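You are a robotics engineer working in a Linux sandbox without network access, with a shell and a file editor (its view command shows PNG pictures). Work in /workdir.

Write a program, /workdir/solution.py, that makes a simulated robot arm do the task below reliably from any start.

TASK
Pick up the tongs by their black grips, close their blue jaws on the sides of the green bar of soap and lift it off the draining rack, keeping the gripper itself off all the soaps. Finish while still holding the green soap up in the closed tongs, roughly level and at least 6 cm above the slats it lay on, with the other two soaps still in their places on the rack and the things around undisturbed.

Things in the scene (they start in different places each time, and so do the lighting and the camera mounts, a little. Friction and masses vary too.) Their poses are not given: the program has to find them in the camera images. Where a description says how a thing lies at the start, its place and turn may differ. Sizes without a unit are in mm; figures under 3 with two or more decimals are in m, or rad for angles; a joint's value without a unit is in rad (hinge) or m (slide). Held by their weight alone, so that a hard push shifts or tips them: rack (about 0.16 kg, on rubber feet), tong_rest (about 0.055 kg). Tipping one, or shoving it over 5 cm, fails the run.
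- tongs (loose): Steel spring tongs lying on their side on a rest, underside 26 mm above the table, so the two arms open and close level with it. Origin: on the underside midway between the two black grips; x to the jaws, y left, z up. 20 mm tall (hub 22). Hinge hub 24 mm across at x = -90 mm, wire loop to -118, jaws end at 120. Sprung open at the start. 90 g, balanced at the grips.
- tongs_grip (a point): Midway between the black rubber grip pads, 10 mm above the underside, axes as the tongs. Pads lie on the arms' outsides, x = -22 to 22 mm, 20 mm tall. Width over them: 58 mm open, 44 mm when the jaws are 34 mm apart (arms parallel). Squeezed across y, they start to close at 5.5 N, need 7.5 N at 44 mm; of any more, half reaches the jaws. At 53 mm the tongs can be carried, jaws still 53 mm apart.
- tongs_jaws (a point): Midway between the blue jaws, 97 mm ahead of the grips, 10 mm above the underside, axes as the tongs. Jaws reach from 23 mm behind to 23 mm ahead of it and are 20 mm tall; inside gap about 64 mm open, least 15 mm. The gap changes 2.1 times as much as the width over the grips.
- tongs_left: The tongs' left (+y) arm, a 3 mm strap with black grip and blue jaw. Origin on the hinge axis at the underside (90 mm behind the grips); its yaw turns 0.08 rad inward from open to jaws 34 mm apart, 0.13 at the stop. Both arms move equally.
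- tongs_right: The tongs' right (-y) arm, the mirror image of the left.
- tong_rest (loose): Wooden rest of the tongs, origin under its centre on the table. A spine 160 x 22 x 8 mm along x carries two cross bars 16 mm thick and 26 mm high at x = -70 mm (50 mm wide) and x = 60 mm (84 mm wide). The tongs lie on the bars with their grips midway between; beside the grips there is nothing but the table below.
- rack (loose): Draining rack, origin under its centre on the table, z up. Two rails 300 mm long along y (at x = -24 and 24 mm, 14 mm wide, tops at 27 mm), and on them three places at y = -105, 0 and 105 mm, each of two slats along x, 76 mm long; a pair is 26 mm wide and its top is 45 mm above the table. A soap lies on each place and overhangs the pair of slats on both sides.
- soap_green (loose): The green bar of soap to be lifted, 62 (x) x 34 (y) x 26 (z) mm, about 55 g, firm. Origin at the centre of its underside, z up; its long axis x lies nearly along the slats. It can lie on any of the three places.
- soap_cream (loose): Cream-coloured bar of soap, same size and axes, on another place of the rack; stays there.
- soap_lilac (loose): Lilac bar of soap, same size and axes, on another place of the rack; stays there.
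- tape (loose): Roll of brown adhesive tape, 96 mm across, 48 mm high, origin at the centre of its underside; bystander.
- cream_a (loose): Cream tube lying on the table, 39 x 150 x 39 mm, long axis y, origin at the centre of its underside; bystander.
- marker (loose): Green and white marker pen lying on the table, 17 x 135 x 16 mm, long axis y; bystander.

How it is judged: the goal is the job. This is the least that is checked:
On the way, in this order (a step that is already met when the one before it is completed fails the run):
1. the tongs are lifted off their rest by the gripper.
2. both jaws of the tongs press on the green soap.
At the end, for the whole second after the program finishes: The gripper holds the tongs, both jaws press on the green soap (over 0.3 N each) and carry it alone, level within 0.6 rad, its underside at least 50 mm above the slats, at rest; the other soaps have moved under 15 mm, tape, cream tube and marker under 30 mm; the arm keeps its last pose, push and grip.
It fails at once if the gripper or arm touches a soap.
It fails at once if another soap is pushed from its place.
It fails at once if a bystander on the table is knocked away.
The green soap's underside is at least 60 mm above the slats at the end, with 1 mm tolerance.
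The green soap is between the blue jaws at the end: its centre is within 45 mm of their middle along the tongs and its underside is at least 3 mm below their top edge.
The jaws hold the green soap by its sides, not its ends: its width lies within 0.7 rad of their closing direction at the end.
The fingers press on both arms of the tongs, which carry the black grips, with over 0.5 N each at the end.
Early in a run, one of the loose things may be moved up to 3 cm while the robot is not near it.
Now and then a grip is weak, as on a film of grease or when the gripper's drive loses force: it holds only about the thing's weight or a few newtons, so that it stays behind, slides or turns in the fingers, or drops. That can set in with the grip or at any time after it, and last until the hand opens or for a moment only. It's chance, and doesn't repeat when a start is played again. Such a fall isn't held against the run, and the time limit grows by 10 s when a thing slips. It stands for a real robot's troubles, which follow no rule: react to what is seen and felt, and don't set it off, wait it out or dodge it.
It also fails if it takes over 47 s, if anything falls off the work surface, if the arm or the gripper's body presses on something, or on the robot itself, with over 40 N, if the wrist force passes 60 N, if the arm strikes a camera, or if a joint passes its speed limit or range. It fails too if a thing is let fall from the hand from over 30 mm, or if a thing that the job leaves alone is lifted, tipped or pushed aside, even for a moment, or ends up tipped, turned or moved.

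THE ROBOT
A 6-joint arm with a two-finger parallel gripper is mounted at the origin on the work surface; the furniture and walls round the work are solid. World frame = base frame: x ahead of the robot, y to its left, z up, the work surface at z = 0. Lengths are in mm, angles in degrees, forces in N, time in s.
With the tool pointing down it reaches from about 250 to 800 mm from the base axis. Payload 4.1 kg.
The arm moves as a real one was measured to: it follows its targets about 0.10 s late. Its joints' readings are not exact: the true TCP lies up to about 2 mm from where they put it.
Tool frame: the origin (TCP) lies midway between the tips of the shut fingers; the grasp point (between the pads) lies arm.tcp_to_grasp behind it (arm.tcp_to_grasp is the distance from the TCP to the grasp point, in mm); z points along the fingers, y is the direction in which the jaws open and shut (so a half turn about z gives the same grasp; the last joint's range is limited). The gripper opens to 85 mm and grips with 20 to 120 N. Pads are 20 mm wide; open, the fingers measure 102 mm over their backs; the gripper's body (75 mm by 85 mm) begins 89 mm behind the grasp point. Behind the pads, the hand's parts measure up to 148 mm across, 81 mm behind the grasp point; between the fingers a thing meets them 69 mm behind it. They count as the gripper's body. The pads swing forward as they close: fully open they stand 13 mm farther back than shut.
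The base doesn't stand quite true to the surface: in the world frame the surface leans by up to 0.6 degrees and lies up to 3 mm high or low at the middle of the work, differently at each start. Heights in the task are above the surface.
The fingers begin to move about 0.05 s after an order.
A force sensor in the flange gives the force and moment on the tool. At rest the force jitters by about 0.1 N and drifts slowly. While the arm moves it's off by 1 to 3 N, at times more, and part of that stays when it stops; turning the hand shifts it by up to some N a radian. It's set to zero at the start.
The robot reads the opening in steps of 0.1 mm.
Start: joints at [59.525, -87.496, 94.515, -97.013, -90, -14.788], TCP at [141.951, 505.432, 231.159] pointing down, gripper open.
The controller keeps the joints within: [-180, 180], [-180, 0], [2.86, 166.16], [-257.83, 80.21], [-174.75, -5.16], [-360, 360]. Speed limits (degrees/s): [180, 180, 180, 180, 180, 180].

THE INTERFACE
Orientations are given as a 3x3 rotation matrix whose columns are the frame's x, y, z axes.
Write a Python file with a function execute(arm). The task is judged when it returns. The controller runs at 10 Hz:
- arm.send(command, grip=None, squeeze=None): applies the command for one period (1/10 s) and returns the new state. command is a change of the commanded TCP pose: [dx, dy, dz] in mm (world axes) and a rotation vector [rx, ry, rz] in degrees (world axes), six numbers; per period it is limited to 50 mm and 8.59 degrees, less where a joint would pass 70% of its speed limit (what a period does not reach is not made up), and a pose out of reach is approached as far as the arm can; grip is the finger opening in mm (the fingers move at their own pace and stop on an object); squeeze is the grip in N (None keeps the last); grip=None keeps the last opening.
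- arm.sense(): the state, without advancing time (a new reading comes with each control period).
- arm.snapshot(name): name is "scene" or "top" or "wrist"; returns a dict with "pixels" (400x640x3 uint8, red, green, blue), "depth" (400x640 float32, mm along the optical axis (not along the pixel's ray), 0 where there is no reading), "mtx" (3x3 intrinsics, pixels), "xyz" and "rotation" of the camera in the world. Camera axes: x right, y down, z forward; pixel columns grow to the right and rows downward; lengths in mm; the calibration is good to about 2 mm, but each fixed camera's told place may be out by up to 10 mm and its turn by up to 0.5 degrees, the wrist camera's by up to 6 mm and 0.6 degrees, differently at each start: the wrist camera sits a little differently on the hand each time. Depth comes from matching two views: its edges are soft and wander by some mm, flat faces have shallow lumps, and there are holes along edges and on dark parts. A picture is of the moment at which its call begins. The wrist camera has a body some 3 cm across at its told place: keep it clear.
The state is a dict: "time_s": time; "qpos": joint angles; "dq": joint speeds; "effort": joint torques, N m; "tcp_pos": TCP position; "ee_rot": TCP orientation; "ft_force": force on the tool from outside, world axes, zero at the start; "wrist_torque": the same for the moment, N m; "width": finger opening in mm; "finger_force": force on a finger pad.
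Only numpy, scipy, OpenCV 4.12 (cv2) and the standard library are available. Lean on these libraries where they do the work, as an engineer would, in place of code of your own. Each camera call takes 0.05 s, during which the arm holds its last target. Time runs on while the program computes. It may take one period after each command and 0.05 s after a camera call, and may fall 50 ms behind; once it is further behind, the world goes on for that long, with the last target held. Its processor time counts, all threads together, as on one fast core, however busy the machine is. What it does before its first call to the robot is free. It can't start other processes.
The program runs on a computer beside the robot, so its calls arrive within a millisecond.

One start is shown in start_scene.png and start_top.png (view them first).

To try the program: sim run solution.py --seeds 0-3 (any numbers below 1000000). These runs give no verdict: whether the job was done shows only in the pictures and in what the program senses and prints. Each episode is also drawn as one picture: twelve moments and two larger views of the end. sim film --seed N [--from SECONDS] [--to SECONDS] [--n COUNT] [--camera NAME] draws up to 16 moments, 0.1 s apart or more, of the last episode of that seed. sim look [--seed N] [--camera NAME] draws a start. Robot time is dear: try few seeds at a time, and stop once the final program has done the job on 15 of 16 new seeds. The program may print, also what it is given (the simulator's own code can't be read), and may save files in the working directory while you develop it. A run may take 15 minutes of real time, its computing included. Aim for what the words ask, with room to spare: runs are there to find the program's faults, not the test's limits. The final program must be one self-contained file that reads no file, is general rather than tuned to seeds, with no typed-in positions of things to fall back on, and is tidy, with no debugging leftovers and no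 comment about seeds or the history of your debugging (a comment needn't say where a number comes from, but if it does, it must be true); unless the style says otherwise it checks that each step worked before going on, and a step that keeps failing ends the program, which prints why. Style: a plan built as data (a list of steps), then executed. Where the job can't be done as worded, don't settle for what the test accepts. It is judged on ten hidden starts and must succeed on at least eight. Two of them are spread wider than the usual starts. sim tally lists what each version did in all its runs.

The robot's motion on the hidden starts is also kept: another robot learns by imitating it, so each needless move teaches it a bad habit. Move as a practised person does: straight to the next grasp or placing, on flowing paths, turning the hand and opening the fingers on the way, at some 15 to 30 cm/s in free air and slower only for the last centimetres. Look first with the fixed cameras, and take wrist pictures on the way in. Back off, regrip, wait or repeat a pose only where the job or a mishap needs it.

View /workdir/start_scene.png

View /workdir/start_top.png

```bash
cd /workdir; ls -la; sim --help; sim run --help; sim look --help; sim film --help; nproc; python3 -c "import matplotlib; print('mpl')"
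```

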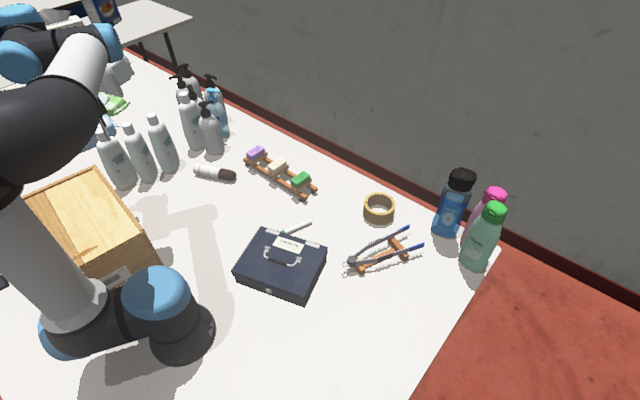

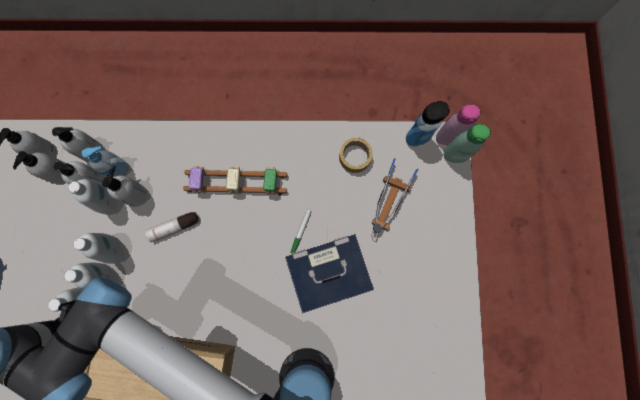

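```text
total 604
drwxr-xr-x  3 agent agent   4096 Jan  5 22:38 .
drwxr-xr-x 23 root  root    4096 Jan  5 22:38 ..
drwxr-xr-x  2 agent agent   4096 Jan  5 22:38 pics
-rw-r--r--  1 agent agent 317244 Jan  1  1970 start_scene.png
-rw-r--r--  1 agent agent 285274 Jan  1  1970 start_top.png
usage: sim [-h] {run,look,film,tally} ...

positional arguments:
  {run,look,film,tally}

options:
  -h, --help            show this help message and exit
usage: sim run [-h] [--seeds SEEDS] [--film] program

positional arguments:
  program

options:
  -h, --help     show this help message and exit
  --seeds SEEDS
  --film
usage: sim look [-h] [--seed SEED] [--camera CAMERA]

options:
  -h, --help       show this help message and exit
  --seed SEED
  --camera CAMERA
usage: sim film [-h] [--seed SEED] [--from START] [--to STOP] [--n N]
                [--camera CAMERA]

options:
  -h, --help       show this help message and exit
  --seed SEED
  --from START
  --to STOP
  --n N
  --camera CAMERA
4
Traceback (most recent call last):
  File "<string>", line 1, in <module>
    import matplotlib; print('mpl')
    ^^^^^^^^^^^^^^^^^
ModuleNotFoundError: No module named 'matplotlib'
```

```bash
cd /workdir; ls -la . pics; for s in 1 2 3 4 5 6 7 8; do sim look --seed $s --camera top; done; sim tally; python3 -c "import cv2,scipy;print(cv2.__version__,scipy.__version__)"
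```

```text
.:
total 604
drwxr-xr-x  3 agent agent   4096 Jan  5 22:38 .
drwxr-xr-x 23 root  root    4096 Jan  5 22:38 ..
drwxr-xr-x  2 agent agent   4096 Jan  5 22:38 pics
-rw-r--r--  1 agent agent 317244 Jan  1  1970 start_scene.png
-rw-r--r--  1 agent agent 285274 Jan  1  1970 start_top.png

pics:
total 8
drwxr-xr-x 2 agent agent 4096 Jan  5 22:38 .
drwxr-xr-x 3 agent agent 4096 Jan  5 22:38 ..
picture: /workdir/pics/look_1.png
picture: /workdir/pics/look_2.png
picture: /workdir/pics/look_3.png
picture: /workdir/pics/look_4.png
picture: /workdir/pics/look_5.png
picture: /workdir/pics/look_6.png
picture: /workdir/pics/look_7.png
picture: /workdir/pics/look_8.png
no runs yet
4.12.0 1.16.1
```

```bash
cd /workdir; python3 -c "
import cv2,numpy as np
I=[cv2.imread(f'pics/look_{i}.png') for i in range(1,9)]
print(I[0].shape)
cv2.imwrite('pics/m.png',np.vstack([np.hstack(I[i:i+2]) for i in range(0,8,2)]))"
```

View /workdir/pics/m.png

```text
(400, 640, 3)
```

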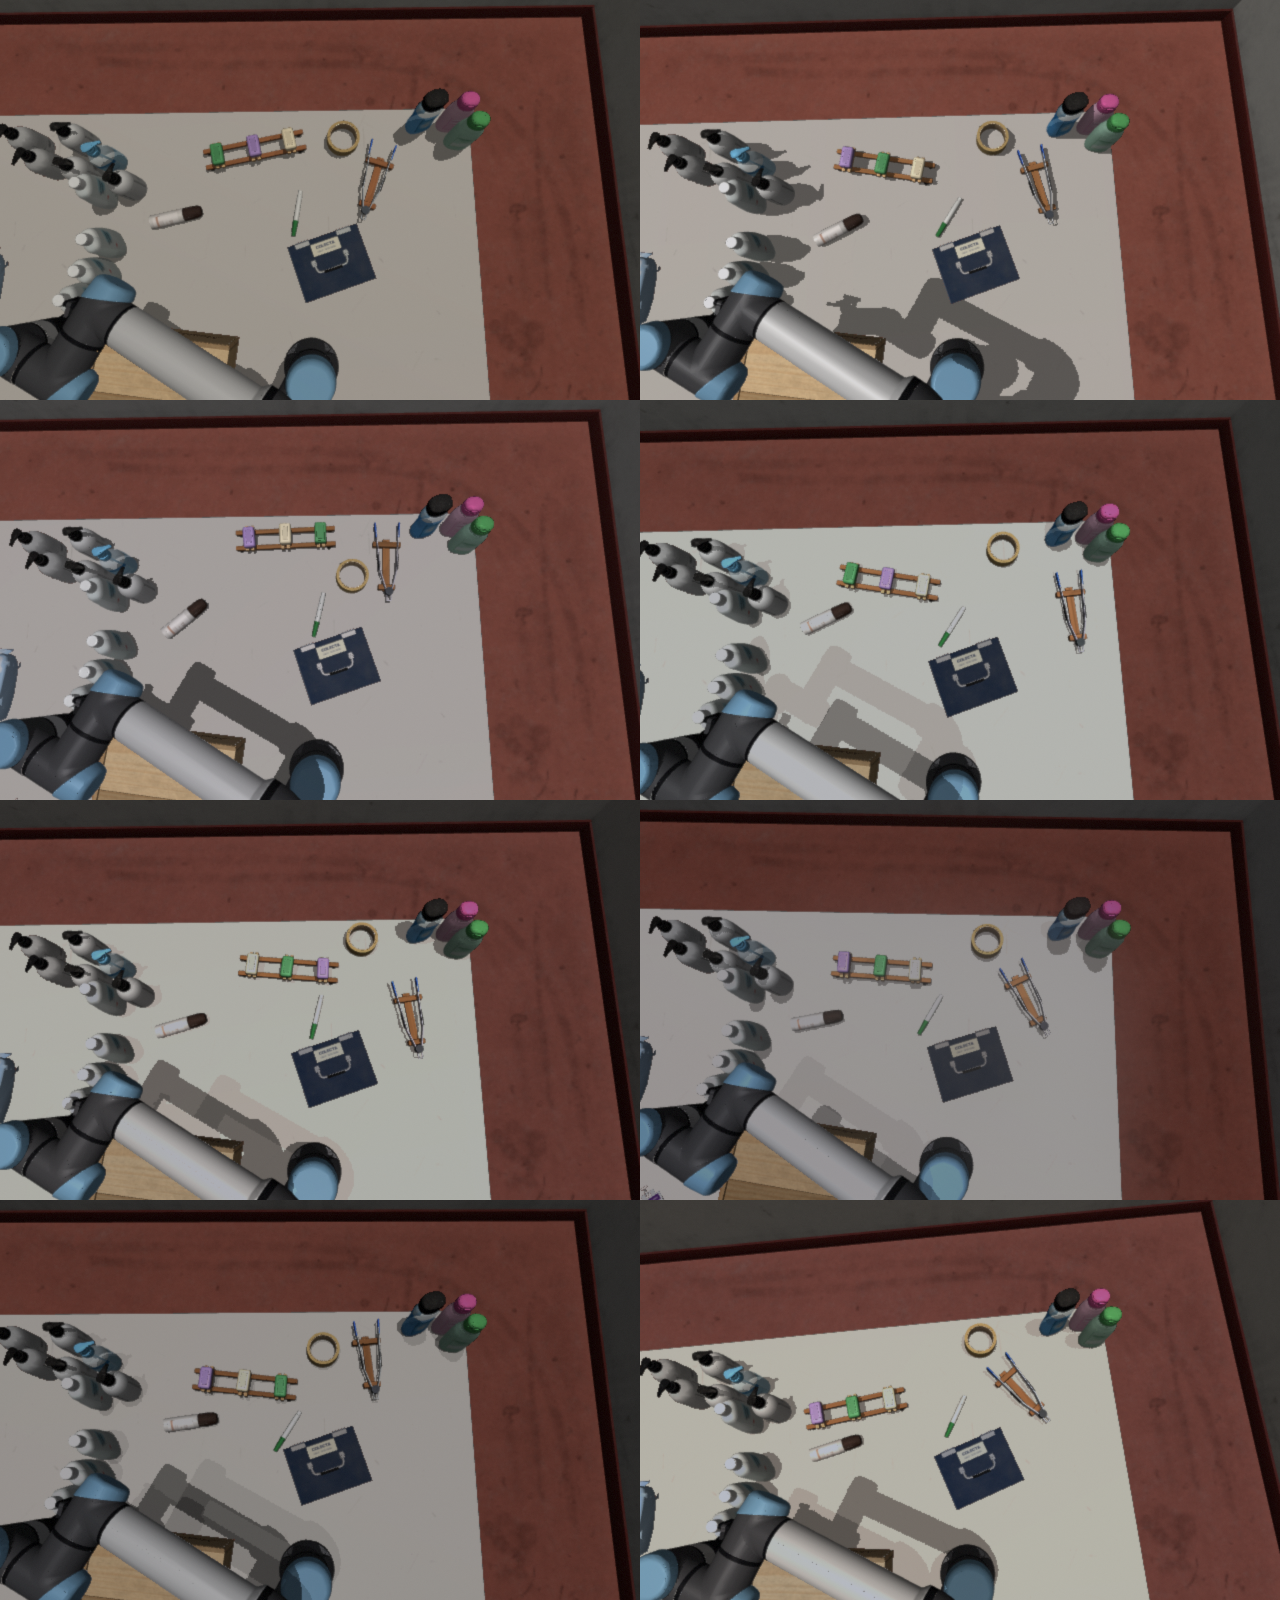

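```bash
cd /workdir; mkdir -p dev data; cat > dev/probe0.py <<'E'
import pickle,os,numpy as np
def execute(arm):
    d={n:arm.snapshot(n) for n in ('top','scene','wrist')}
    d['s']=arm.sense()
    np.set_printoptions(precision=3,suppress=True)
    print(arm.tcp_to_grasp,d['s'],[a for a in dir(arm) if a[0]!='_'])
    for n in ('top','scene','wrist'): print(n,d[n]['mtx'],d[n]['xyz'],d[n]['rotation'])
    k=int(abs(d['top']['xyz'][0])*1000)%100000
    pickle.dump(d,open(f'/workdir/data/start_{k}.pkl','wb')); print(k)
E
sim run dev/probe0.py --seeds 1-3; ls data
```

```text
seed 1: ran (1.45 s)
  peaks (forces smoothed over 0.04 s; joint_speed as a share of its limit): {'wrist_N': 0.02, 'joint_speed': 0.0}
  printed:
    18.8 {'time_s': 0.15, 'qpos': array([ 59.525, -87.496,  94.515, -97.013, -90.   , -14.788]), 'dq': array([-0.03 , -0.031,  0.008, -0.086, -0.005,  0.033]), 'effort': array([ -0.262, -24.738, -22.971,  -2.52 ,  -0.005,   0.01 ]), 'tcp_pos': array([141.951, 505.431, 231.155]), 'ee_rot': array([[ 0.27 ,  0.963, -0.   ],
           [ 0.963, -0.27 , -0.   ],
           [-0.   , -0.   , -1.   ]]), 'ft_force': array([ 0.136, -0.029,  0.031]), 'wrist_torque': array([-0.002,  0.003, -0.004]), 'finger_force': 0.0, 'width': 85.39799999999998} ['IKError', 'send', 'sense', 'snapshot', 'tcp_to_grasp']
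    top [[463.924   0.    315.401]
     [  0.    463.924 194.369]
     [  0.      0.      1.   ]] [ 260.267   -2.883 1345.782] [[-0.019 -0.988  0.156]
     [-1.     0.018 -0.005]
     [ 0.002 -0.156 -0.988]]
    scene [[372.834   0.    321.148]
     [  0.    372.834 203.92 ]
     [  0.      0.      1.   ]] [ -52.833 -501.808  863.883] [[ 0.657 -0.555  0.51 ]
     [-0.754 -0.476  0.453]
     [-0.009 -0.682 -0.731]]
    wrist [[335.143   0.    319.699]
     [  0.    335.143 201.389]
     [  0.      0.      1.   ]] [183.51  572.878 420.503] [[ 0.963 -0.261 -0.069]
     [-0.27  -0.932 -0.241]
     [-0.002  0.251 -0.968]]
    60267
seed 2: ran (1.45 s)
  peaks (forces smoothed over 0.04 s; joint_speed as a share of its limit): {'wrist_N': 0.03, 'joint_speed': 0.0}
  printed:
    18.8 {'time_s': 0.15, 'qpos': array([ 59.525, -87.496,  94.515, -97.013, -90.   , -14.788]), 'dq': array([-0.01 , -0.003,  0.064, -0.009,  0.084, -0.019]), 'effort': array([  0.051, -25.218, -22.93 ,  -2.509,  -0.003,  -0.012]), 'tcp_pos': array([141.951, 505.431, 231.155]), 'ee_rot': array([[ 0.27 ,  0.963, -0.   ],
           [ 0.963, -0.27 , -0.   ],
           [-0.   , -0.   , -1.   ]]), 'ft_force': array([-0.105,  0.036,  0.085]), 'wrist_torque': array([ 0.003,  0.002, -0.006]), 'finger_force': 0.0, 'width': 85.39799999999998} ['IKError', 'send', 'sense', 'snapshot', 'tcp_to_grasp']
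    top [[463.924   0.    315.401]
     [  0.    463.924 194.369]
     [  0.      0.      1.   ]] [ 236.488  -22.609 1376.238] [[-0.03  -0.982  0.187]
     [-0.999  0.032  0.01 ]
     [-0.016 -0.187 -0.982]]
    scene [[372.834   0.    321.148]
     [  0.    372.834 203.92 ]
     [  0.      0.      1.   ]] [ -85.335 -524.894  859.876] [[ 0.661 -0.55   0.51 ]
     [-0.75  -0.48   0.454]
     [-0.005 -0.683 -0.73 ]]
    wrist [[335.143   0.    319.699]
     [  0.    335.143 201.389]
     [  0.      0.      1.   ]] [183.51  572.882 420.5  ] [[ 0.963 -0.261 -0.069]
     [-0.27  -0.932 -0.241]
     [-0.002  0.251 -0.968]]
    36488
seed 3: ran (1.45 s)
  peaks (forces smoothed over 0.04 s; joint_speed as a share of its limit): {'wrist_N': 0.02, 'joint_speed': 0.0}
  printed:
    18.8 {'time_s': 0.15, 'qpos': array([ 59.525, -87.496,  94.515, -97.013, -90.   , -14.788]), 'dq': array([-0.025,  0.015,  0.015,  0.016,  0.049, -0.017]), 'effort': array([  0.287, -25.239, -22.925,  -2.513,   0.017,   0.004]), 'tcp_pos': array([141.951, 505.431, 231.155]), 'ee_rot': array([[ 0.27 ,  0.963, -0.   ],
           [ 0.963, -0.27 , -0.   ],
           [-0.   , -0.   , -1.   ]]), 'ft_force': array([ 0.046, -0.084, -0.181]), 'wrist_torque': array([-0.002, -0.011,  0.003]), 'finger_force': 0.0, 'width': 85.39799999999998} ['IKError', 'send', 'sense', 'snapshot', 'tcp_to_grasp']
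    top [[463.924   0.    315.401]
     [  0.    463.924 194.369]
     [  0.      0.      1.   ]] [ 240.106  -17.175 1366.613] [[-0.012 -0.983  0.181]
     [-1.     0.013  0.003]
     [-0.006 -0.181 -0.984]]
    scene [[372.834   0.    321.148]
     [  0.    372.834 203.92 ]
     [  0.      0.      1.   ]] [ -81.543 -508.82   860.158] [[ 0.691 -0.512  0.511]
     [-0.723 -0.513  0.463]
     [ 0.025 -0.689 -0.724]]
    wrist [[335.143   0.    319.699]
     [  0.    335.143 201.389]
     [  0.      0.      1.   ]] [183.506 572.879 420.504] [[ 0.963 -0.261 -0.069]
     [-0.27  -0.932 -0.241]
     [-0.002  0.251 -0.968]]
    40105
3 run
start_36488.pkl
start_40105.pkl
start_60267.pkl
```

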